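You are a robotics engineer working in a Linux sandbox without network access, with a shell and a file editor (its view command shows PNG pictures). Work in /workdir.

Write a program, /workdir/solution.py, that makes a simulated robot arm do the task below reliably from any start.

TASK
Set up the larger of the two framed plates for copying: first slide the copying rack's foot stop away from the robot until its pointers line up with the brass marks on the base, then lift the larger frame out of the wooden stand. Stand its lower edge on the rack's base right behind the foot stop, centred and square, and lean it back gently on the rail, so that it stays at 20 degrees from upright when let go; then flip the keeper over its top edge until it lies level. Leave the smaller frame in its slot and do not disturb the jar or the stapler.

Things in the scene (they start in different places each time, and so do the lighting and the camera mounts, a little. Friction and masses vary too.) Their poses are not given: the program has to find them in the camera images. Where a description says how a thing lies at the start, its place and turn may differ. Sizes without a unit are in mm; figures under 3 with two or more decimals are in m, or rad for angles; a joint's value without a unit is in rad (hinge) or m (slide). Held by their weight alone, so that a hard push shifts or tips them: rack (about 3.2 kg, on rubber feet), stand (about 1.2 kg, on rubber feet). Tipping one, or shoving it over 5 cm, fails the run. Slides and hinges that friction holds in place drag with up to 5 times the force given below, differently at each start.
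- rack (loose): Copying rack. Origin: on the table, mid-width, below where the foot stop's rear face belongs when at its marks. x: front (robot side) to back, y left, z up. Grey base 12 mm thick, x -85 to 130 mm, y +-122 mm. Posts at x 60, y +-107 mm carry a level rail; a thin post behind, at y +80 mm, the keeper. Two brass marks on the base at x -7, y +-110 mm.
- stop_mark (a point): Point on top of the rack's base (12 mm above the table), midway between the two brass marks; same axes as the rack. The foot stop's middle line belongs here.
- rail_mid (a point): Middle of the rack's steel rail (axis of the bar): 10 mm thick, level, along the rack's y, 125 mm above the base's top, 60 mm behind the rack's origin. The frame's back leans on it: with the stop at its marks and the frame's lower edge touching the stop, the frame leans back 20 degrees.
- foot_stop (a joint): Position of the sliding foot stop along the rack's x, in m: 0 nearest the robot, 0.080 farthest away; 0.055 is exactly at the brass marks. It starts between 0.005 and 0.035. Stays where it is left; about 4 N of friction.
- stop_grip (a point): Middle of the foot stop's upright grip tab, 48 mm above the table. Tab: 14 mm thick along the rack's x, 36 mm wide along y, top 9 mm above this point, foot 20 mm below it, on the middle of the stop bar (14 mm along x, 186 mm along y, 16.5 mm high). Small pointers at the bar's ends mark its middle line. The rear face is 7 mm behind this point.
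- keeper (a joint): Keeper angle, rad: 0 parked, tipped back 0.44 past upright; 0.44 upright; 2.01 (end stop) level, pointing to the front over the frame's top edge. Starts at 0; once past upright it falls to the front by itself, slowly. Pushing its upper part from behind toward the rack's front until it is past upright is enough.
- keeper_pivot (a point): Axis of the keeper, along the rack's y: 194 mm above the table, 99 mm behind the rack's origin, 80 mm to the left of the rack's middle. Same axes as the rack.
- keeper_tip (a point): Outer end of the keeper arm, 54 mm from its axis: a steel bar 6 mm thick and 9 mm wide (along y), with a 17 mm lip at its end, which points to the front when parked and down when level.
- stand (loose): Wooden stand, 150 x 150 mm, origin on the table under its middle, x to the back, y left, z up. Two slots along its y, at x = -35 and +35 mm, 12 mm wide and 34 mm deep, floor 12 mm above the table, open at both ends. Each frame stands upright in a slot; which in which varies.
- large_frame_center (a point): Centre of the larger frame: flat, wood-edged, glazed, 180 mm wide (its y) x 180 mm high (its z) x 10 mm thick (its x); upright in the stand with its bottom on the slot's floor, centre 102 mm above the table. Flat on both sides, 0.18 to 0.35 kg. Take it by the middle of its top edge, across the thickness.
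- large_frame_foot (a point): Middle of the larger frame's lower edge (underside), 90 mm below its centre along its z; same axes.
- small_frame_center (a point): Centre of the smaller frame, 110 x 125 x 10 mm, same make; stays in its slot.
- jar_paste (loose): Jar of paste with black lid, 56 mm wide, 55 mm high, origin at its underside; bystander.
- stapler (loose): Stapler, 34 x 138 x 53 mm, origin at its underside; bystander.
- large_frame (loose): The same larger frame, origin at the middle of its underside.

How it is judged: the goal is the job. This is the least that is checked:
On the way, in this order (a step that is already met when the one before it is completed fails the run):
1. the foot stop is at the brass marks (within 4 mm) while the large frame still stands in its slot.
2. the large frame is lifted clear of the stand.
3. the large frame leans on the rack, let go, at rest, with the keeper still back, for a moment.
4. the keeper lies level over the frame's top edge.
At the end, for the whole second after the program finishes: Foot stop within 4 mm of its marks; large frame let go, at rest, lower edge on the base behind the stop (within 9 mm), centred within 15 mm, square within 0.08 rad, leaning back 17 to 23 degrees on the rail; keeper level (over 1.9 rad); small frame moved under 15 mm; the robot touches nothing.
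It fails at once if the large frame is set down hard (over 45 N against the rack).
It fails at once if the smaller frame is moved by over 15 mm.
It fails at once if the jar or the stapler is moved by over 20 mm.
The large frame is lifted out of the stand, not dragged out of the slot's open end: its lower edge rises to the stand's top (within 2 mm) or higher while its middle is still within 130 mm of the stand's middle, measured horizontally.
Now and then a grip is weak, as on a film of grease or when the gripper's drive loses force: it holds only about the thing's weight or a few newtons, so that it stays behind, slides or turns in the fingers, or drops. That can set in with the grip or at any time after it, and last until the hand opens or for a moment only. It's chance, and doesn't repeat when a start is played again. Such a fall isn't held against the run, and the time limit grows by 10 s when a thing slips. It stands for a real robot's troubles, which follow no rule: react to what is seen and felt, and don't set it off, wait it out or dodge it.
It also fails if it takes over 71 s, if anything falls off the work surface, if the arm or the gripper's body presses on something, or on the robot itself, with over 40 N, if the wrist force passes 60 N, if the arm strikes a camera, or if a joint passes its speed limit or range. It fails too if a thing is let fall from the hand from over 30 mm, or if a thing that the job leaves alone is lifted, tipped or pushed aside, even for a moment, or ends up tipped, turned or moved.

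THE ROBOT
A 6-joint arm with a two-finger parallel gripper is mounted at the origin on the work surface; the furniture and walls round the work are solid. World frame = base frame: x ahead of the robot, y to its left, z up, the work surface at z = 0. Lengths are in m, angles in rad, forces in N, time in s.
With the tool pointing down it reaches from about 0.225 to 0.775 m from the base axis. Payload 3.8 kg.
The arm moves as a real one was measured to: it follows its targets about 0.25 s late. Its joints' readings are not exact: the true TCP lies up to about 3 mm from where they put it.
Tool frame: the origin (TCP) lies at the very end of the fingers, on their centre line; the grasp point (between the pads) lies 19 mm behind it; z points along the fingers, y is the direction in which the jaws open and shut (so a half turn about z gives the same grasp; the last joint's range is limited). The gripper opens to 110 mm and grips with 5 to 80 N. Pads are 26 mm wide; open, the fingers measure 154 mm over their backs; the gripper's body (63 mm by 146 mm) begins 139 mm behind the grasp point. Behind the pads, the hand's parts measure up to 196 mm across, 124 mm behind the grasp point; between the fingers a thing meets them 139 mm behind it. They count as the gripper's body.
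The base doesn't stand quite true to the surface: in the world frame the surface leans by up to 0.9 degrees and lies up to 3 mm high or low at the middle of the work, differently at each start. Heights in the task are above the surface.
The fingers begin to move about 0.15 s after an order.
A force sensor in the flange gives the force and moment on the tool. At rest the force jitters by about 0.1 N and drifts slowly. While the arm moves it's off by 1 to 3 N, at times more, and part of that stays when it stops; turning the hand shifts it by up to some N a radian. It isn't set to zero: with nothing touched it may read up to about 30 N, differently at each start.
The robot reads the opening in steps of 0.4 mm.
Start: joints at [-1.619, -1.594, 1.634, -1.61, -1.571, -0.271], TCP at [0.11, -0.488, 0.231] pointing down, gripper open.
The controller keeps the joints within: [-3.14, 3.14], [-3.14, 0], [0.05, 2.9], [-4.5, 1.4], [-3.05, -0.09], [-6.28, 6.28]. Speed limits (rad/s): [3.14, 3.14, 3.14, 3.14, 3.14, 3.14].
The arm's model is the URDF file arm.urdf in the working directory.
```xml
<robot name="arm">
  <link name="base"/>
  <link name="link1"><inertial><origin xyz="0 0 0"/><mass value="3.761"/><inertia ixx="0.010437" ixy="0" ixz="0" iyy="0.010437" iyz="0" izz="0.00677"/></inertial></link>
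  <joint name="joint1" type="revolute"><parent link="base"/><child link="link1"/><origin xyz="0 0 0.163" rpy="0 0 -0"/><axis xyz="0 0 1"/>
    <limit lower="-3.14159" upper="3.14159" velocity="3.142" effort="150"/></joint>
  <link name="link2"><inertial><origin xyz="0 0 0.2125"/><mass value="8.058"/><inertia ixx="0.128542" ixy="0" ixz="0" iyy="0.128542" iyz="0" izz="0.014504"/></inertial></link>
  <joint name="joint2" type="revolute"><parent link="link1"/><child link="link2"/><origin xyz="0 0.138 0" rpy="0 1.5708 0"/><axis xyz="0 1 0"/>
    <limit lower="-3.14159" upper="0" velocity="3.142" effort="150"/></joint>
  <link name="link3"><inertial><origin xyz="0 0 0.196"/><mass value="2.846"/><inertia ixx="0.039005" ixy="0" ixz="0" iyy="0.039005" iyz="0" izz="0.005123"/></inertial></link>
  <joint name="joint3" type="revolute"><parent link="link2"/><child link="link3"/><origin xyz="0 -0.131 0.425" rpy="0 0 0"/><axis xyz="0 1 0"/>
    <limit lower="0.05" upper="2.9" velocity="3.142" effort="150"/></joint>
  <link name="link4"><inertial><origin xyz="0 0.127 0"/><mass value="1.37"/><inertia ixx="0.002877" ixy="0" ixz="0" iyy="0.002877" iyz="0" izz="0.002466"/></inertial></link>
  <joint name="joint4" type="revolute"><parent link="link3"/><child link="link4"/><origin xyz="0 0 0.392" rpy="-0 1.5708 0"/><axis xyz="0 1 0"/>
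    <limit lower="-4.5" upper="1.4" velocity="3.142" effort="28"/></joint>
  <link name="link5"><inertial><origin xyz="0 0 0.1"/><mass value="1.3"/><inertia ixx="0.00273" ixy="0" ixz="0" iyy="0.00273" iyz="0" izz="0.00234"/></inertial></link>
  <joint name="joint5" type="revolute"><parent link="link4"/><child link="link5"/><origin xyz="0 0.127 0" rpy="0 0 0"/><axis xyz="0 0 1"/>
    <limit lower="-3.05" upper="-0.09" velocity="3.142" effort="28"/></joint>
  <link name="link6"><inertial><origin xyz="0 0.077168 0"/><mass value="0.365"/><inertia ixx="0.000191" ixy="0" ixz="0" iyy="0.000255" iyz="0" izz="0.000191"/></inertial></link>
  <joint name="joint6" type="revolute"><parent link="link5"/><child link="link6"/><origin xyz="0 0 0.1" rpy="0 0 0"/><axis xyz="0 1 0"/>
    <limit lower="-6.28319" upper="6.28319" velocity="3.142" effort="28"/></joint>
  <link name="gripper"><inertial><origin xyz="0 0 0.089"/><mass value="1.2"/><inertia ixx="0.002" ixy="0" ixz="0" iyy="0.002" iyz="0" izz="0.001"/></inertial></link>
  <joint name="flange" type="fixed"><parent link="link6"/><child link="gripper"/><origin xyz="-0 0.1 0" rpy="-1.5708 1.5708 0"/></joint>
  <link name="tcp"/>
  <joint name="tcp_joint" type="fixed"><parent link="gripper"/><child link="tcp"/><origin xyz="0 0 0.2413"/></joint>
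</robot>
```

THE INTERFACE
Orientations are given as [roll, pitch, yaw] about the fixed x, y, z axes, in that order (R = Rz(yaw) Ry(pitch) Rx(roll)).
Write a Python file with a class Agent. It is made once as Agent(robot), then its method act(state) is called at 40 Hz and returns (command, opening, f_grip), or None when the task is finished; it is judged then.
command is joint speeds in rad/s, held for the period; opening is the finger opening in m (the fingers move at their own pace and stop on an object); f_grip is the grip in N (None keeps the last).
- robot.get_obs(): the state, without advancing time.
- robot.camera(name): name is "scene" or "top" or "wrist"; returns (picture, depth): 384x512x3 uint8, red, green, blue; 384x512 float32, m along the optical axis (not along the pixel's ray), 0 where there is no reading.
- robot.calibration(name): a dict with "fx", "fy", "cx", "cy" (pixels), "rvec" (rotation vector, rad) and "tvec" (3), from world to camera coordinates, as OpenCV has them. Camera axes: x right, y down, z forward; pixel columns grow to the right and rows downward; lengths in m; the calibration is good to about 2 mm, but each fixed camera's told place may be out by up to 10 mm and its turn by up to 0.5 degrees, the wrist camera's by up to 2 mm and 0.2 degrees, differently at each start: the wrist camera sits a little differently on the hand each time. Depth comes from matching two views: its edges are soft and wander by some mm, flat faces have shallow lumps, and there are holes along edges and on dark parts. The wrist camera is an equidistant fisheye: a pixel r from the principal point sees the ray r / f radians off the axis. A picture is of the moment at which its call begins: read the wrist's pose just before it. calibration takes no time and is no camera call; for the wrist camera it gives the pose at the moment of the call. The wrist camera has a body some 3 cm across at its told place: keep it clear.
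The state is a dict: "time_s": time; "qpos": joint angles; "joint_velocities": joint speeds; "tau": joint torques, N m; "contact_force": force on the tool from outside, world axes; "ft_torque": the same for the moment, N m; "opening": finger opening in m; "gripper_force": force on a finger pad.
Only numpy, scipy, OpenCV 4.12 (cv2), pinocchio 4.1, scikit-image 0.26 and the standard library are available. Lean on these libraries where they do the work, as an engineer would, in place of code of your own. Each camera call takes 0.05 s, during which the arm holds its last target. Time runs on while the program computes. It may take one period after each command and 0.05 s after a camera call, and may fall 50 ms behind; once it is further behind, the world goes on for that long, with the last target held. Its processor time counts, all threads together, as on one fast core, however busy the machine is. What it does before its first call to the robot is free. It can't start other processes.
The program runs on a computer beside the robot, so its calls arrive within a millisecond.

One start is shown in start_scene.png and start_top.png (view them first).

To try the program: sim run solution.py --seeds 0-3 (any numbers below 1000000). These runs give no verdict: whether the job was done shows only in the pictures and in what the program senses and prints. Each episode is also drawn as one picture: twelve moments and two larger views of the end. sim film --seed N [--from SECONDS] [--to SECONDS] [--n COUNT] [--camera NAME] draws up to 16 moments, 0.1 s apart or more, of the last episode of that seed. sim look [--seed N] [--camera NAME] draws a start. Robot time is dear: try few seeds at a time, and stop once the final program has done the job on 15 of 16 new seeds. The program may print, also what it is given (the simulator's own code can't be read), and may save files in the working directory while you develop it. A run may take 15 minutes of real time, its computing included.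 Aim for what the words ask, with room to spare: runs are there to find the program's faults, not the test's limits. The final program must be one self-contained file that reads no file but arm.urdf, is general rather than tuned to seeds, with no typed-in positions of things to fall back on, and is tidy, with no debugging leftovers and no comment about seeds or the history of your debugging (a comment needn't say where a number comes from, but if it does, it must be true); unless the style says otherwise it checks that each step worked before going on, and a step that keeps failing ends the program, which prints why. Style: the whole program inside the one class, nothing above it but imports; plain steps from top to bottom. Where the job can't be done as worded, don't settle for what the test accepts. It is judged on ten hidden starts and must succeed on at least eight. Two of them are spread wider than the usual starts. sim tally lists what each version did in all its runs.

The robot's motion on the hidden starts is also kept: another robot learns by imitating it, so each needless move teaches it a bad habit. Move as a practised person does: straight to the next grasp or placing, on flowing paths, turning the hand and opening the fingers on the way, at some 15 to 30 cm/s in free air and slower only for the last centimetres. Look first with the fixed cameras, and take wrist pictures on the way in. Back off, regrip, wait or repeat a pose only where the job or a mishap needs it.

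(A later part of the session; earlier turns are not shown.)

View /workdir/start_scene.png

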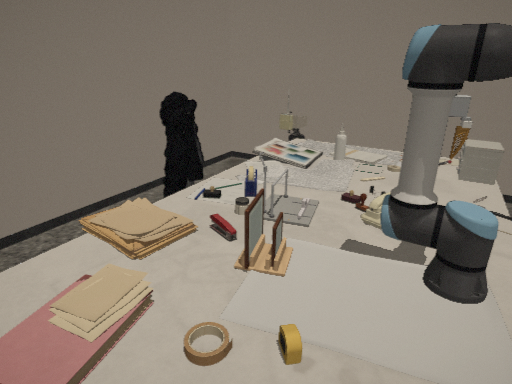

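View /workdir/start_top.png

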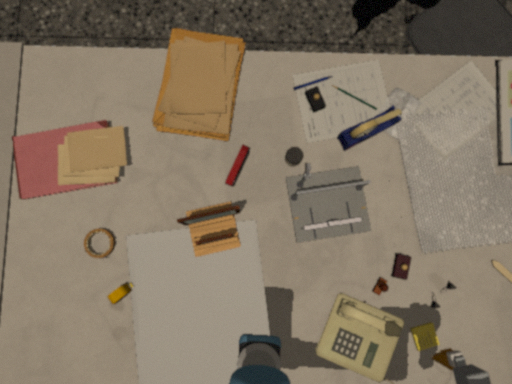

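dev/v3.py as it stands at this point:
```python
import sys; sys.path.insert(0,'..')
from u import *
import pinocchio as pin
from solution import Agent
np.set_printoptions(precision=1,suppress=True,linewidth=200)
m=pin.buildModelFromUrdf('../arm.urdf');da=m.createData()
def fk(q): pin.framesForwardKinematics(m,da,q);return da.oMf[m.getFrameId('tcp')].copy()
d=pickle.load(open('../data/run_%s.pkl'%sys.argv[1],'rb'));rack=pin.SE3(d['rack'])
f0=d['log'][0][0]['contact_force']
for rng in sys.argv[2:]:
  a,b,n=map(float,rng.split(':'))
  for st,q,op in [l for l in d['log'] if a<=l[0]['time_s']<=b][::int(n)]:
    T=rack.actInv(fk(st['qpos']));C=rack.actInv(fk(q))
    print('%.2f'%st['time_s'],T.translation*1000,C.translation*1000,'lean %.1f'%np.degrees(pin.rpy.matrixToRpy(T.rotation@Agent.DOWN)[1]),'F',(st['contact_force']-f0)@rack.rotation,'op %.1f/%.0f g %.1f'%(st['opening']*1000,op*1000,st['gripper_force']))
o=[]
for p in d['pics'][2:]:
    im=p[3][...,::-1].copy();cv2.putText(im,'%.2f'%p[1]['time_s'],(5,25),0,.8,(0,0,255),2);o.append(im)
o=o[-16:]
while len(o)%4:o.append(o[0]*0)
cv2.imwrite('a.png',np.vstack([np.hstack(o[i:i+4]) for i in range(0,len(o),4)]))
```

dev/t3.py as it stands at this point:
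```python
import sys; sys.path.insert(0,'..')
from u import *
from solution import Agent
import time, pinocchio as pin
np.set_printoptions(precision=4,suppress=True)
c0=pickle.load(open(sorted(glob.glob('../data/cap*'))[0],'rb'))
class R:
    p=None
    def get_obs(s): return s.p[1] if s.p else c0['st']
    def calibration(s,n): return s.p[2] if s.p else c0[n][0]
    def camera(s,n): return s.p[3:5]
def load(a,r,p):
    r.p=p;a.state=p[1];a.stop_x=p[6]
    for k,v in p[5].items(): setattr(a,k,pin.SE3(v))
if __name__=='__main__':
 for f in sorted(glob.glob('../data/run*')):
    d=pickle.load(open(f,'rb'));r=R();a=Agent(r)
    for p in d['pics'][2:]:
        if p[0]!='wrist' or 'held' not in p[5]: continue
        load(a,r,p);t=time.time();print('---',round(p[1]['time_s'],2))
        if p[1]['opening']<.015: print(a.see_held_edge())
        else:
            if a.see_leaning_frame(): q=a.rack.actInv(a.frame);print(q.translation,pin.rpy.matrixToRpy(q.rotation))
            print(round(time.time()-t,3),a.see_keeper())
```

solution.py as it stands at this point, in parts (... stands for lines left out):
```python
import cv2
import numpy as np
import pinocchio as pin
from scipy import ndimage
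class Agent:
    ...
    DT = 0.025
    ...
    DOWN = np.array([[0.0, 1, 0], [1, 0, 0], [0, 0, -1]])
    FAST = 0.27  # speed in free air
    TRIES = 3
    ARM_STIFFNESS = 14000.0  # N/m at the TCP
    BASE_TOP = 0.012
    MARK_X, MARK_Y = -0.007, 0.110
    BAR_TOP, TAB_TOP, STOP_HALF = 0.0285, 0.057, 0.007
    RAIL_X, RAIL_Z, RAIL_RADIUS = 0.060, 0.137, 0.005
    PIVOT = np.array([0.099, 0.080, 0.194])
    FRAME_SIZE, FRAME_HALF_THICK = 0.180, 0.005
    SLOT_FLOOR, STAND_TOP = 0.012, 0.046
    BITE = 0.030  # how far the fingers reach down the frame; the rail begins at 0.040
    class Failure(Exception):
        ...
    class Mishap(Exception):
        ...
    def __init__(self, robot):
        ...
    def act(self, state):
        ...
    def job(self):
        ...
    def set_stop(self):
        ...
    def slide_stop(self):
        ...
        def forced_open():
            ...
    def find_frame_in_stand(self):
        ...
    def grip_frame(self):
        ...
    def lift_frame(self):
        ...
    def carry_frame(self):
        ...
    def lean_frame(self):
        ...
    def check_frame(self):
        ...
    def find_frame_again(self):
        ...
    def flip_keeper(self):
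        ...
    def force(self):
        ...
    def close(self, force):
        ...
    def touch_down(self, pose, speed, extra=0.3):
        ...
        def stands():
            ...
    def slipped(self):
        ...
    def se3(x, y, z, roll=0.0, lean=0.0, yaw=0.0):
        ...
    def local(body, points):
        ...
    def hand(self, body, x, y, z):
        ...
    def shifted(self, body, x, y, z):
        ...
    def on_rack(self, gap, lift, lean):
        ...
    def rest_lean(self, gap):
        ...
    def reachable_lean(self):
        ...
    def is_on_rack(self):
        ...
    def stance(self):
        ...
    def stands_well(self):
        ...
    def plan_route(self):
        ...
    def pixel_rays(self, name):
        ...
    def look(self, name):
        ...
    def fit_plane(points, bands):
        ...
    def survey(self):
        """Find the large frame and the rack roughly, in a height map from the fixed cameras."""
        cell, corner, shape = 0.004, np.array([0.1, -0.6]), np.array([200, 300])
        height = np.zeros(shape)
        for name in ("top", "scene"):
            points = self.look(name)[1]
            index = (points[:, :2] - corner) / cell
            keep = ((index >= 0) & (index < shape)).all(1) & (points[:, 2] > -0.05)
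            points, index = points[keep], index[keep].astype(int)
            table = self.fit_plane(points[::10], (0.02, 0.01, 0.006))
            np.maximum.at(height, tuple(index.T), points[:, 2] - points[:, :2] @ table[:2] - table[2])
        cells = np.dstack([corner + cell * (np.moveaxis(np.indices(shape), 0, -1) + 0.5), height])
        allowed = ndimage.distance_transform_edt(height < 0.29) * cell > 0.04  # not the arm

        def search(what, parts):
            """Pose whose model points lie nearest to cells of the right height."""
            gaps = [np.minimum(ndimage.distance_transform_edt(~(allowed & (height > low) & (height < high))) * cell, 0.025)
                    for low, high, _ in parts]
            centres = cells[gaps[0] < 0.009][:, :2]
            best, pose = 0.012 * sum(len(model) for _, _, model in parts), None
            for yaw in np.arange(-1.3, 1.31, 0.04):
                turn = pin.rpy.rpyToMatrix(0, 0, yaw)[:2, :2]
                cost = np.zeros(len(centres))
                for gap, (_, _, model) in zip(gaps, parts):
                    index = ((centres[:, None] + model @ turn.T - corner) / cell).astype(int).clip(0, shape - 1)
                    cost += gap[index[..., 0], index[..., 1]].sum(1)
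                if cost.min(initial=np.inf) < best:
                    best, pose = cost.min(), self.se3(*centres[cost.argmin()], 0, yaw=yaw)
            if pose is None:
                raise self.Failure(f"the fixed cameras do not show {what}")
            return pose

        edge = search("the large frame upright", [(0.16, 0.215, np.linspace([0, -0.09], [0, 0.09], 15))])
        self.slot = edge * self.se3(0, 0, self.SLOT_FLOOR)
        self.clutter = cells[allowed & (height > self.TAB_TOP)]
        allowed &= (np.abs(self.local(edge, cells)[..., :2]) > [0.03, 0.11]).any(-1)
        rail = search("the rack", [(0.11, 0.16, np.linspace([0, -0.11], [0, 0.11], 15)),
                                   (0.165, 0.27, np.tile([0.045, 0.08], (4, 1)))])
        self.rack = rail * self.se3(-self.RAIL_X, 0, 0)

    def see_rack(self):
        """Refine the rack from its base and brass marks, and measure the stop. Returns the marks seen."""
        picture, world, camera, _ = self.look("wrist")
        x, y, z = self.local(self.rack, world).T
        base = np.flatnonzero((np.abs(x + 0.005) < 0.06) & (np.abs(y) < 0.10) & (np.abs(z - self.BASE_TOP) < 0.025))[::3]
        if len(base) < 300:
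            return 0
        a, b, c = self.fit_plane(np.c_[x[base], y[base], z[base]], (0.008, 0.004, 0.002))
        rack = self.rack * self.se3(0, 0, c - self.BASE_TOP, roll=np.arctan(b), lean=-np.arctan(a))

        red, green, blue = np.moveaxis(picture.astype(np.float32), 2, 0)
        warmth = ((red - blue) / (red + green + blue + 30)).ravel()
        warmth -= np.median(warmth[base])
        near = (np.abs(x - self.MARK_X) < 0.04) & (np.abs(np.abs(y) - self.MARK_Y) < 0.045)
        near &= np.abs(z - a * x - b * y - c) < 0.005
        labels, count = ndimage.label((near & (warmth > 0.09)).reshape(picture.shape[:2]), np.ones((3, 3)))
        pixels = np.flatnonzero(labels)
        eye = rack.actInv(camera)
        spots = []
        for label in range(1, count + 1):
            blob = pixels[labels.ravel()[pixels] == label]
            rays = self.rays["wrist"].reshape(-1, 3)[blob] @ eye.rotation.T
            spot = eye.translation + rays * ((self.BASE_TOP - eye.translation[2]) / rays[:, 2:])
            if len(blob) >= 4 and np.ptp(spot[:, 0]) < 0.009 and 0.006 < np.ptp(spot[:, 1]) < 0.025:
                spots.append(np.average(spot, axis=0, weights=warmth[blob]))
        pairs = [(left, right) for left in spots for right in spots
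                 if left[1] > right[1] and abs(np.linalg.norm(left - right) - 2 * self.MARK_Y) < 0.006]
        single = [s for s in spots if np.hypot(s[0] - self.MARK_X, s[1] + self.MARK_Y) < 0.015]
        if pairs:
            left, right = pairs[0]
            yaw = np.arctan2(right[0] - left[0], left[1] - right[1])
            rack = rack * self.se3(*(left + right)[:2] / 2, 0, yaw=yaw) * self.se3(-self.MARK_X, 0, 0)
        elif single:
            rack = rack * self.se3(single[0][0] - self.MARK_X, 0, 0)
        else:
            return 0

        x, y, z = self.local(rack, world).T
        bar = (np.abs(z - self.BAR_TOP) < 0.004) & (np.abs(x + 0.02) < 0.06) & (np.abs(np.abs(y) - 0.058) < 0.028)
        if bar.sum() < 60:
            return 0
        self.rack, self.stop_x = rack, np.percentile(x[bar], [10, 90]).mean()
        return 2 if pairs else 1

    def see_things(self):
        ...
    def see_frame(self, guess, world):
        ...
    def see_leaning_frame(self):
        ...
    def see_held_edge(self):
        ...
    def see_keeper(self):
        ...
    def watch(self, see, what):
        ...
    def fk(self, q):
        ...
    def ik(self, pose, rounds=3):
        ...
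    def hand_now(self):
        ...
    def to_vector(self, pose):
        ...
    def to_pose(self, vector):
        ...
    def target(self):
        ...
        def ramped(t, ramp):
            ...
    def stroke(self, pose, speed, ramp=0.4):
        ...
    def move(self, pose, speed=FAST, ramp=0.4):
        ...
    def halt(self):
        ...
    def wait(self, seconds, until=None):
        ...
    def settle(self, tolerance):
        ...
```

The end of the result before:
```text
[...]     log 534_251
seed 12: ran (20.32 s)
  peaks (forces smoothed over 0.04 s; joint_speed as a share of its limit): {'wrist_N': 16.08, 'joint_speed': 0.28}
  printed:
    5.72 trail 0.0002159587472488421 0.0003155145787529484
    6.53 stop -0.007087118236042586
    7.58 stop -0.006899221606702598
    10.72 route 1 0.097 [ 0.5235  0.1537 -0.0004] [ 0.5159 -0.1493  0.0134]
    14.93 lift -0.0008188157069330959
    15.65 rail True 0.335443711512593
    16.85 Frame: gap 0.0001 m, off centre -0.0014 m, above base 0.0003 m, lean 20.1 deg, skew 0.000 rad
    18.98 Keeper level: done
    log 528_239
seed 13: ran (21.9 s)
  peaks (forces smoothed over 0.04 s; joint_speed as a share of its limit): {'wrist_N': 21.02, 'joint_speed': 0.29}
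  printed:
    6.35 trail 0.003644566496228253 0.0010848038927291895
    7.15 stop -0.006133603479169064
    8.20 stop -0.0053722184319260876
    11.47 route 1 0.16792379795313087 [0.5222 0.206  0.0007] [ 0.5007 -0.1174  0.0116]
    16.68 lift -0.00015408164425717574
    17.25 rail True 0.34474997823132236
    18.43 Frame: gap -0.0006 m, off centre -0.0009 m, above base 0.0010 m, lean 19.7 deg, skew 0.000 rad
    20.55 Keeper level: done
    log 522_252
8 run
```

```bash
cd /workdir/dev; cat > t4.py <<'E'
from t3 import *
def ortho(p,rack,z,y0):
    cal=p[2];R=Ro.from_rotvec(cal['rvec']).as_matrix()
    X,Y=np.meshgrid(np.linspace(-.027,.013,200),np.linspace(y0-.03,y0+.03,300))
    P=np.dstack([X,Y,X*0+z])@rack.rotation.T+rack.translation
    C=P@R.T+cal['tvec'];r=np.hypot(C[...,0],C[...,1]);th=np.arctan2(r,C[...,2])
    im=cv2.remap(p[3],np.float32(cal['cx']+cal['fx']*th*C[...,0]/r),np.float32(cal['cy']+cal['fy']*th*C[...,1]/r),cv2.INTER_CUBIC)[...,::-1].copy()
    im=np.uint8(np.clip(im*(130./np.median(im)),0,255))
    im[::12,100]=(0,0,255);return im
rows=[]
for n in ('536_250','538_260','522_252','548_279'):
    d=pickle.load(open('../data/run_%s.pkl'%n,'rb'));r=R();a=Agent(r);o=[]
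    for p in d['pics'][3:6]:
        load(a,r,p);k=a.see_rack();print(n,p[1]['time_s'],k,a.stop_x,a.rack.translation)
        o+=[ortho(p,a.rack,.012,-.1),ortho(p,a.rack,.0285,-.1)]
    o+=[ortho(p,a.rack,.012,.1),ortho(p,a.rack,.0285,.1)]
    rows.append(np.hstack(o))
cv2.imwrite('b.png',np.vstack(rows))
d=pickle.load(open('../data/run_538_260.pkl','rb'));r=R();a=Agent(r)
for p in d['pics']:
    if 'held' in p[5] and p[1]['opening']<.02:
        load(a,r,p);print(p[1]['time_s'],a.see_held_edge())
d=pickle.load(open('../data/run_534_251.pkl','rb'))
class R2(R):
    def calibration(s,n): return [p for p in d['pics'] if p[0]==n][0][2]
    def camera(s,n): return [p for p in d['pics'] if p[0]==n][0][3:5]
a=Agent(R2());a.survey();c=a.local(a.slot,a.clutter);print(np.round(c[(c[:,2]>.14)&(abs(c[:,0])>.035)&(np.hypot(c[:,0],c[:,1])<.6)]*1000).astype(int).tolist())
E
python3 t4.py; python3 v3.py 538_260 10:13:4
```

View /workdir/dev/b.png

```text
536_250 5.7417 1 -0.0254076890212417 [0.4962 0.1526 0.001 ]
536_250 6.5417 1 -0.006225652060724634 [0.4962 0.1526 0.001 ]
536_250 7.5917 2 -0.005304675003636814 [0.4962 0.1522 0.0015]
538_260 4.775 1 -0.024532304286302868 [ 0.5547 -0.2647 -0.004 ]
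538_260 5.575 1 -0.008445870826751986 [ 0.5547 -0.2647 -0.004 ]
538_260 6.625 2 -0.008120093496681285 [ 0.5548 -0.2651 -0.0045]
522_252 6.35 1 -0.02848709928262342 [0.5225 0.2061 0.0004]
522_252 7.15 1 -0.006133603479169064 [0.5225 0.2061 0.0004]
522_252 8.2 2 -0.0053722184319260876 [0.5222 0.206  0.0007]
548_279 4.7667 1 -0.02575859180534251 [ 0.4546 -0.2132 -0.0018]
548_279 5.5667 1 -0.007797139152873731 [ 0.4544 -0.2132 -0.0017]
548_279 6.6167 2 -0.007047435796782995 [ 0.4544 -0.2136 -0.0021]
10.075 [ 0.0012 -0.0872  0.1806  0.0022]
10.675 [-0.     -0.0872  0.1806  0.0007]
12.3 [-0.0001 -0.0866  0.1756  0.0029]
13.325 [-0.0001 -0.0872  0.1805  0.0022]
[[46, -114, 147], [43, -110, 154], [35, -54, 164], [38, -51, 163], [39, -37, 162], [48, -45, 160], [79, -63, 145], [39, 50, 163], [38, 58, 162], [36, 62, 163], [39, 64, 162], [43, 66, 161], [49, 71, 156], [296, -218, 160], [293, -214, 178], [291, -211, 180], [303, -222, 144], [301, -219, 152], [299, -215, 172], [297, -212, 171], [295, -209, 166], [304, -217, 154], [302, -213, 167], [300, -210, 178], [298, -207, 155], [308, -214, 172], [306, -211, 170], [322, -229, 170], [316, -219, 165], [311, -212, 188], [309, -209, 198], [328, -230, 165], [321, -220, 175], [329, -225, 160], [327, -221, 169], [324, -218, 167], [343, -239, 167], [349, -240, 149], [342, -230, 168], [352, -238, 148], [375, -252, 162], [373, -248, 162], [419, -275, 152]]
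10.00 [-145.1  374.1  162.1] [-145.1  374.1  161.8] lean 0.0 F [0.2 0.7 0.5] op 8.7/0 g 23.9
10.15 [-145.   374.1  162. ] [-145.1  374.1  161.9] lean -0.0 F [-0.8 -0.4  3. ] op 8.7/0 g 22.0
10.25 [-145.   374.1  162. ] [-145.1  374.1  164.4] lean -0.0 F [-0.8 -0.6  3. ] op 8.7/0 g 22.0
10.35 [-145.2  374.1  162.2] [-145.1  374.1  171.9] lean 0.0 F [-0.7 -0.4 -2.3] op 8.7/0 g 22.0
10.45 [-145.3  374.   164.3] [-145.1  374.1  184.4] lean 0.0 F [ 0.2 -1.  -3.8] op 8.7/0 g 22.0
10.55 [-145.3  374.   170. ] [-145.1  374.1  199.3] lean 0.1 F [ 0.1 -0.8 -3.4] op 8.7/0 g 22.0
10.65 [-145.1  374.1  179.4] [-145.1  374.1  214.3] lean 0.1 F [-0.8 -0.5 -3.7] op 8.7/0 g 22.0
10.80 [-144.8  374.1  197.6] [-145.1  374.1  229.3] lean 0.0 F [-0.3 -0.5 -1.2] op 8.7/0 g 22.0
10.90 [-144.9  374.1  208.8] [-144.   371.5  242.9] lean 0.0 F [-0.7  0.1 -3.3] op 8.7/0 g 22.0
11.00 [-144.7  373.7  221.3] [-139.8  361.3  252.1] lean 0.0 F [-0.6  1.8 -4. ] op 8.7/0 g 22.0
11.10 [-143.4  371.   233.6] [-131.9  342.3  255.9] lean 0.0 F [-0.9  1.2 -1.2] op 8.7/0 g 22.0
11.20 [-140.1  363.2  243.5] [-121.8  318.   256.3] lean -0.0 F [-1.1  1.4 -1.8] op 8.7/0 g 22.0
11.30 [-134.1  349.1  249.8] [-111.5  293.   256.3] lean -0.0 F [-0.1  0.5 -2.3] op 8.7/0 g 22.0
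11.40 [-125.8  329.9  253.2] [-101.2  268.1  256.3] lean -0.0 F [-0.6  1.1 -0.7] op 9.1/0 g 14.8
11.50 [-116.5  307.8  254.8] [-90.8 243.1 256.3] lean 0.0 F [-0.6  0.1 -2. ] op 8.7/0 g 22.0
11.60 [-106.5  284.2  255.6] [-80.5 218.2 256.4] lean 0.0 F [ 0.4  0.2 -1.2] op 8.7/0 g 22.0
11.70 [-96.4 260.  256. ] [-70.2 193.2 256.4] lean 0.0 F [-0.9 -0.2 -2.6] op 8.7/0 g 22.0
11.80 [-86.1 235.3 256.2] [-59.9 168.3 256.4] lean 0.0 F [ 0.   0.8 -2.3] op 8.7/0 g 22.0
11.90 [-75.8 210.5 256.3] [-49.5 143.3 256.4] lean 0.0 F [-0.6 -0.1 -2.7] op 8.7/0 g 22.0
12.00 [-65.5 185.7 256.4] [-39.2 118.4 256.4] lean 0.0 F [ 0.2 -0.7 -2.9] op 8.7/0 g 22.0
12.10 [-55.2 160.8 256.5] [-28.9  93.4 256.4] lean 0.0 F [ 0.5  0.4 -2.7] op 8.7/0 g 22.0
12.20 [-44.9 135.8 256.6] [-18.5  68.5 256.5] lean 0.0 F [ 1.6 -0.9 -1.3] op 8.7/0 g 22.0
12.30 [-34.6 110.9 256.7] [ -8.2  43.6 256.5] lean 0.0 F [-0.3 -0.2 -3.2] op 8.7/0 g 22.0
12.45 [-20.3  75.7 256.6] [  1.   21.2 256.7] lean 0.0 F [-0.3  0.1 -1.8] op 7.1/0 g 60.0
12.55 [-12.1  55.5 256.7] [  7.1   6.3 257.8] lean 0.0 F [-1.2 -0.5 -2.7] op 7.1/0 g 60.0
12.65 [ -4.2  36.  256.9] [ 10.3   0.2 258. ] lean 0.0 F [ 1.2  0.2 -3. ] op 7.1/0 g 60.0
12.75 [  2.1  20.1 257.4] [ 13.2  -0.6 253.9] lean 0.1 F [ 0.8 -0.4 -1.5] op 7.1/0 g 60.0
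12.85 [  6.7   9.8 257. ] [ 18.3  -0.6 244.3] lean 0.4 F [ 0.3 -0.7 -1.6] op 7.1/0 g 60.0
12.95 [ 10.9   4.3 254. ] [ 24.8  -0.6 231.2] lean 1.2 F [ 0.1  0.6 -0.6] op 7.1/0 g 60.0
```

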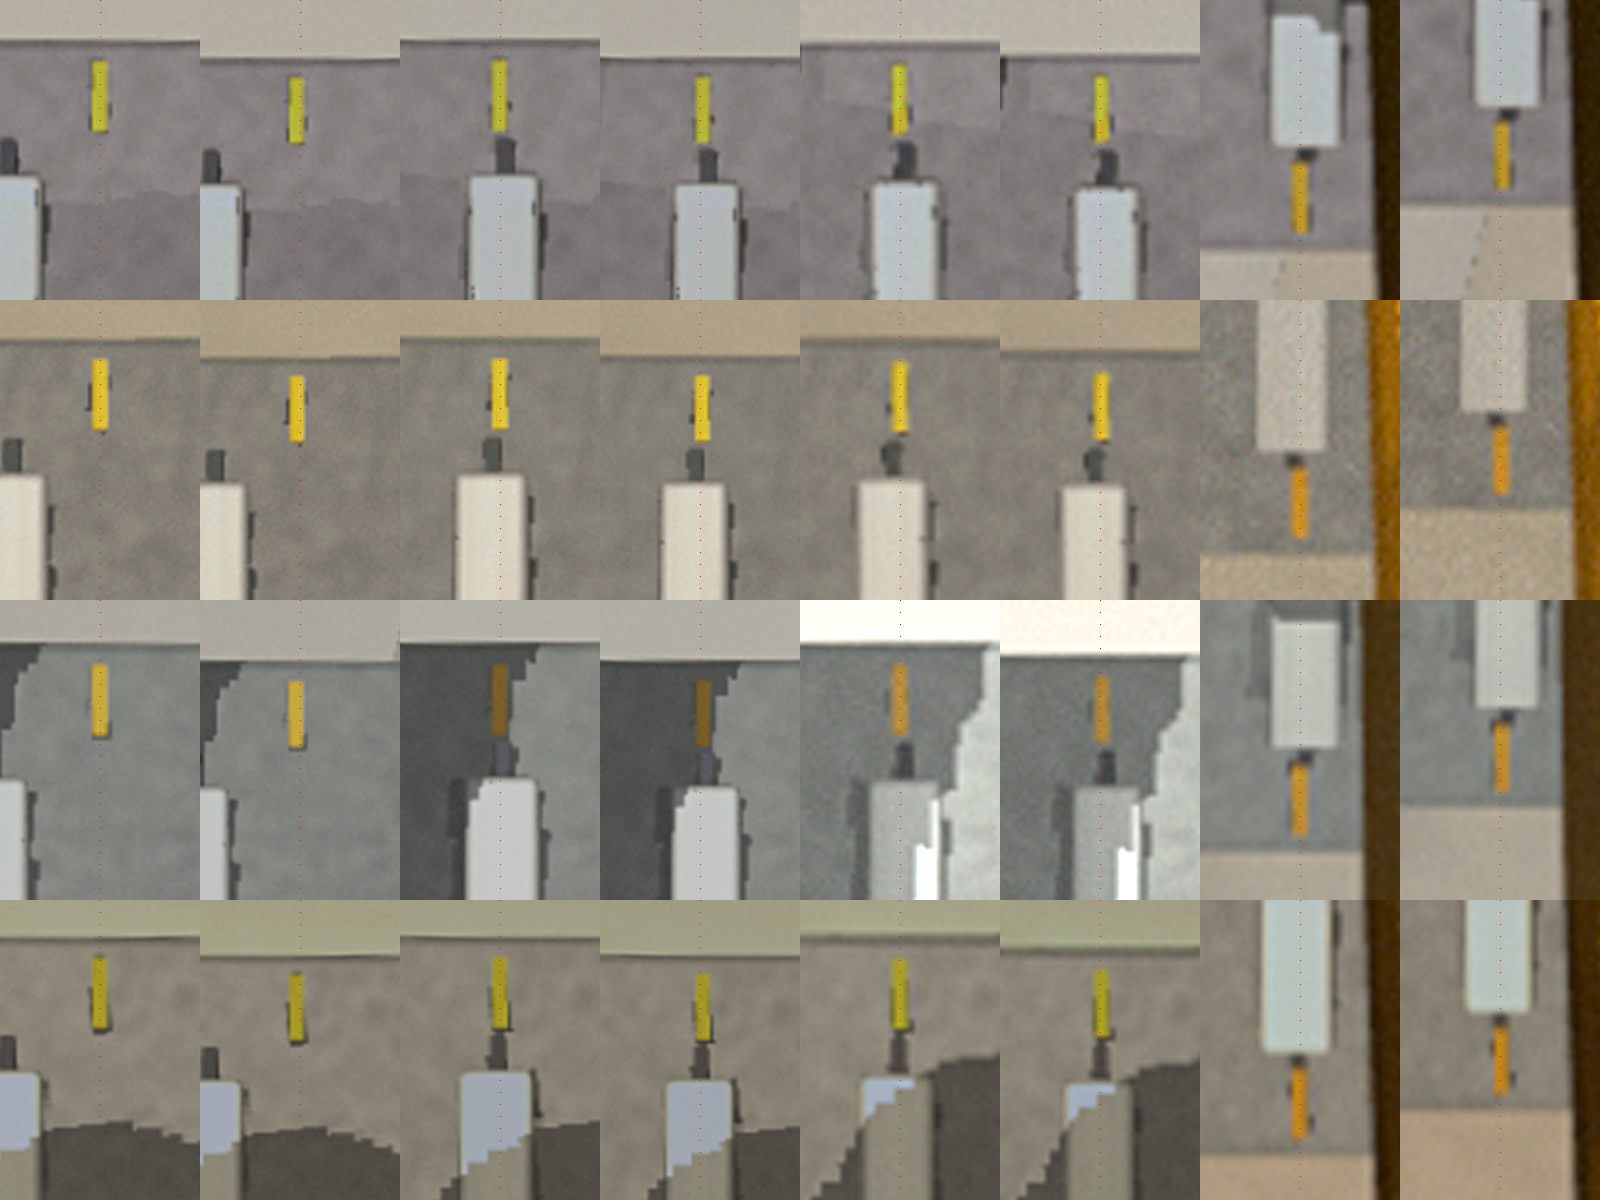

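```bash
cd /workdir/dev; python3 v3.py 538_260 11.2:11.55:1; cat > t5.py <<'E'
from t3 import *
import solution,re
src=open('../solution.py').read()
src=src.replace('''            if pose is None:''','''            self.costs.append(best/sum(len(m) for _,_,m in parts))
            if pose is None:''').replace('''                spots.append(np''','''                self.w.append((len(blob),round(float(warmth[blob].max()),2),round(np.ptp(spot[:,0])*1e3,1),round(np.ptp(spot[:,1])*1e3,1)));spots.append(np''').replace('''        pairs = [''','''        self.bg=np.percentile(warmth[base],[1,99.9]);self.count=count
        pairs = [''').replace('for name in ("top", "scene"):','for name in self.cams:')
ns={};exec(src,ns);A=ns['Agent']
for f in sorted(glob.glob('../data/run*')):
    d=pickle.load(open(f,'rb'))
    class R2(R):
        def calibration(s,n): return [p for p in d['pics'] if p[0]==n][0][2]
        def camera(s,n): return [p for p in d['pics'] if p[0]==n][0][3:5]
    rack=pin.SE3(d['rack']);fr=pin.SE3([p for p in d['pics'] if 'held' in p[5]][0][5]['frame']);o=f[-11:-4]
    for cams in (('top','scene'),('top',)):
        a=A(R2());a.costs=[];a.cams=cams
        try:
            a.survey()
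            e=lambda u,v:'%3.0f %3.0f %5.2f'%(*(u.actInv(v).translation[:2]*1e3),pin.rpy.matrixToRpy(u.actInv(v).rotation)[2])
            o+=' | %.1f %.1f R %s F %s'%(a.costs[0]*1e3,a.costs[1]*1e3,e(rack,a.rack),e(fr,a.slot))
        except Exception as x: o+=str(x)
    c=a.local(fr,a.clutter);k=(abs(abs(c[:,0])-.07)<.025)&(abs(c[:,1])<.08)
    o+=' small %.3f'%a.clutter[k,2].max()
    r=R();a=A(r);load(a,r,d['pics'][2]);a.w=[];a.see_rack();print(o,[tuple(map(float,w)) for w in a.w],a.bg,a.count)
E
python3 t5.py
```

```text
11.20 [-140.1  363.2  243.5] [-121.8  318.   256.3] lean -0.0 F [-1.1  1.4 -1.8] op 8.7/0 g 22.0
11.22 [-138.9  360.2  245.4] [-119.2  311.7  256.3] lean -0.0 F [-1.1  1.6 -2. ] op 8.7/0 g 22.0
11.25 [-137.4  356.9  247.1] [-116.7  305.5  256.3] lean -0.0 F [-0.6  1.4 -1.7] op 8.7/0 g 22.0
11.28 [-135.8  353.2  248.6] [-114.1  299.2  256.3] lean -0.0 F [-0.9  1.  -1.4] op 8.7/0 g 22.0
11.30 [-134.1  349.1  249.8] [-111.5  293.   256.3] lean -0.0 F [-0.1  0.5 -2.3] op 8.7/0 g 22.0
11.32 [-132.2  344.6  250.9] [-108.9  286.8  256.3] lean -0.0 F [-1.4  0.4 -1.5] op 8.7/0 g 22.0
11.35 [-130.2  340.   251.8] [-106.3  280.5  256.3] lean -0.0 F [-0.7  0.6 -0.6] op 8.7/0 g 22.0
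11.38 [-128.1  335.   252.6] [-103.8  274.3  256.3] lean -0.0 F [-0.8  0.6 -0.8] op 9.1/0 g 17.1
11.40 [-125.8  329.9  253.2] [-101.2  268.1  256.3] lean -0.0 F [-0.6  1.1 -0.7] op 9.1/0 g 14.8
11.43 [-123.6  324.6  253.7] [-98.6 261.8 256.3] lean 0.0 F [-1.3  0.9 -2.2] op 8.7/0 g 22.0
11.45 [-121.3  319.1  254.1] [-96.  255.6 256.3] lean 0.0 F [-0.3  1.1 -3.5] op 8.7/0 g 22.0
11.47 [-118.9  313.5  254.5] [-93.4 249.4 256.3] lean 0.0 F [-0.9  1.2 -2.9] op 8.7/0 g 22.0
11.50 [-116.5  307.8  254.8] [-90.8 243.1 256.3] lean 0.0 F [-0.6  0.1 -2. ] op 8.7/0 g 22.0
11.53 [-114.   302.   255.1] [-88.3 236.9 256.4] lean 0.0 F [-0.9  0.7 -2.3] op 8.7/0 g 22.0
11.55 [-111.5  296.1  255.3] [-85.7 230.6 256.4] lean 0.0 F [-0.9  2.4 -2.1] op 8.7/0 g 22.0
522_226 | 0.0 5.1 R   5  -1 -0.04 F -11  -8 -0.02 | 2.8 5.1 R   5  -1 -0.04 F   2 -11  0.02 small 0.131 [(35.0, 0.33, 2.5, 13.3), (32.0, 0.36, 3.9, 14.2)] [-0.0267  0.029 ] 2
522_252 | 1.1 2.0 R   9 -12  0.03 F -10  -5 -0.01 | 2.3 5.0 R  11  11 -0.01 F   5   4 -0.01 small 0.129 [(32.0, 0.33, 2.5, 12.5), (29.0, 0.34, 2.8, 13.7)] [-0.0218  0.2281] 2
524_251 | 2.0 2.2 R   4  -9  0.02 F  -7  -7 -0.03 | 11.9 3.7 R  14   8 -0.02 F  10  -5 -0.03 small 0.123 [(26.0, 0.25, 2.5, 13.8), (29.0, 0.29, 2.9, 13.9)] [-0.0617  0.0388] 2
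527_232 | 0.0 3.3 R   9  -1  0.01 F   2  -6  0.04 | 0.9 4.0 R  10 -12  0.05 F   2  -6  0.04 small 0.126 [(36.0, 0.36, 2.7, 14.0), (25.0, 0.24, 2.8, 12.0)] [-0.0439  0.0153] 2
528_239 | 1.1 3.2 R  11   1  0.06 F -10   4  0.01 | 5.2 7.2 R  -3  14  0.02 F  -4  24  0.01 small 0.122 [(32.0, 0.27, 2.5, 12.5), (29.0, 0.35, 4.1, 13.5)] [-0.0339  0.0176] 2
534_251 | 0.5 4.3 R  -9  -2 -0.04 F  -6  -7 -0.01 | 11.9 4.3 R  -9  -2 -0.04 F -13 -26 -0.13 small 0.126 [(32.0, 0.31, 3.9, 14.0), (22.0, 0.28, 4.1, 12.1)] [-0.0356  0.0164] 2
536_250 | 1.4 1.9 R   4 -26  0.04 F -15  -7  0.01 | 3.7 3.6 R   2  -0 -0.00 F   2   8  0.01 small 0.130 [(34.0, 0.32, 3.7, 13.7), (27.0, 0.35, 2.9, 14.0)] [-0.0352  0.2487] 2
538_260 | 2.3 4.5 R   0  -7  0.03 F  -5  -9  0.00 | 8.4 4.5 R   0  -7  0.03 F   0   6 -0.08 small 0.123 [(32.0, 0.37, 2.6, 12.7), (28.0, 0.38, 2.9, 13.6)] [-0.0236  0.0353] 2
Traceback (most recent call last):
  File "/workdir/dev/t5.py", line 21, in <module>
    c=a.local(fr,a.clutter);k=(abs(abs(c[:,0])-.07)<.025)&(abs(c[:,1])<.08)
                 ^^^^^^^^^
AttributeError: 'Agent' object has no attribute 'clutter'
```

```bash
cd /workdir/dev; sed -i "s/^    c=a.local(fr,a.clutter)/    if not hasattr(a,'clutter'): a.clutter=np.array([fr.act(np.array([.07,0,0]))])\n    c=a.local(fr,a.clutter)/" t5.py; python3 t5.py | tail -7; cat > v4.py <<'E'
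from t3 import *
o=[]
for f in sorted(glob.glob('../data/run*')):
    d=pickle.load(open(f,'rb'));fr=pin.SE3([p for p in d['pics'] if 'held' in p[5]][0][5]['frame']);r=[]
    for p in d['pics'][:2]:
        cal=p[2];c=Ro.from_rotvec(cal['rvec']).as_matrix()@(fr.translation+[0,0,.13])+cal['tvec'];u,v=int(cal['cx']+cal['fx']*c[0]/c[2]),int(cal['cy']+cal['fy']*c[1]/c[2])
        P=cloud(cal,p[4]);sl=np.s_[v-45:v+45,u-50:u+50]
        r.append(np.hstack([p[3][...,::-1][sl],col(P[...,2],-.02,.22,p[4]>0)[sl]]))
    im=cv2.resize(np.vstack(r),None,fx=2,fy=2,interpolation=cv2.INTER_NEAREST);cv2.putText(im,f[-11:-4],(3,14),0,.5,(0,0,255),1);o.append(im)
o.append(o[0]*0)
cv2.imwrite('b.png',np.vstack([np.hstack(o[i:i+5]) for i in (0,5,10)]))
E
python3 v4.py
```

View /workdir/dev/b.png

```text
538_260 | 2.3 4.5 R   0  -7  0.03 F  -5  -9  0.00 | 8.4 4.5 R   0  -7  0.03 F   0   6 -0.08 small 0.123 [(32.0, 0.37, 2.6, 12.7), (28.0, 0.38, 2.9, 13.6)] [-0.0236  0.0353] 2
540_251 | 0.9 1.9 R   8  -5  0.06 F  -2  -6  0.05the fixed cameras do not show the large frame upright small 0.004 [(35.0, 0.42, 3.6, 13.5), (27.0, 0.38, 2.8, 13.1)] [-0.0237  0.0308] 2
548_255 | 0.0 3.3 R  -8  -3  0.02 F  -7   2  0.01 | 0.0 3.3 R  -8  -3  0.02 F  -7   2  0.01 small 0.127 [(32.0, 0.29, 2.6, 12.6), (19.0, 0.29, 1.6, 13.6)] [-0.0538  0.0252] 2
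548_279 | 0.3 8.7 R   4  -3 -0.02 F   5  -1  0.01 | 7.3 10.7 R  -1  -4 -0.06 F  -3   9  0.01 small 0.120 [(35.0, 0.38, 2.6, 13.9), (21.0, 0.33, 2.8, 12.0)] [-0.0712  0.0172] 2
568_238 | 0.9 6.0 R  10 -14 -0.05 F   1  -1 -0.01the fixed cameras do not show the large frame upright small 0.012 [(35.0, 0.31, 2.5, 13.8), (29.0, 0.36, 2.8, 13.7)] [-0.0378  0.2464] 2
568_253 | 0.0 6.7 R   6  -0  0.02 F  -1   3 -0.05 | 0.5 6.8 R   6 -12  0.02 F   0  -9 -0.01 small 0.131 [(26.0, 0.29, 3.6, 12.5), (30.0, 0.35, 2.8, 13.3)] [-0.0443  0.0161] 2
570_256 | 0.5 3.3 R  27 -18  0.02 F  -2  -2 -0.13 | 0.5 5.2 R  -2  -6 -0.02 F  -5  -7 -0.05 small 0.134 [(34.0, 0.25, 2.6, 13.9), (22.0, 0.39, 2.8, 13.9)] [-0.0285  0.1998] 2
```

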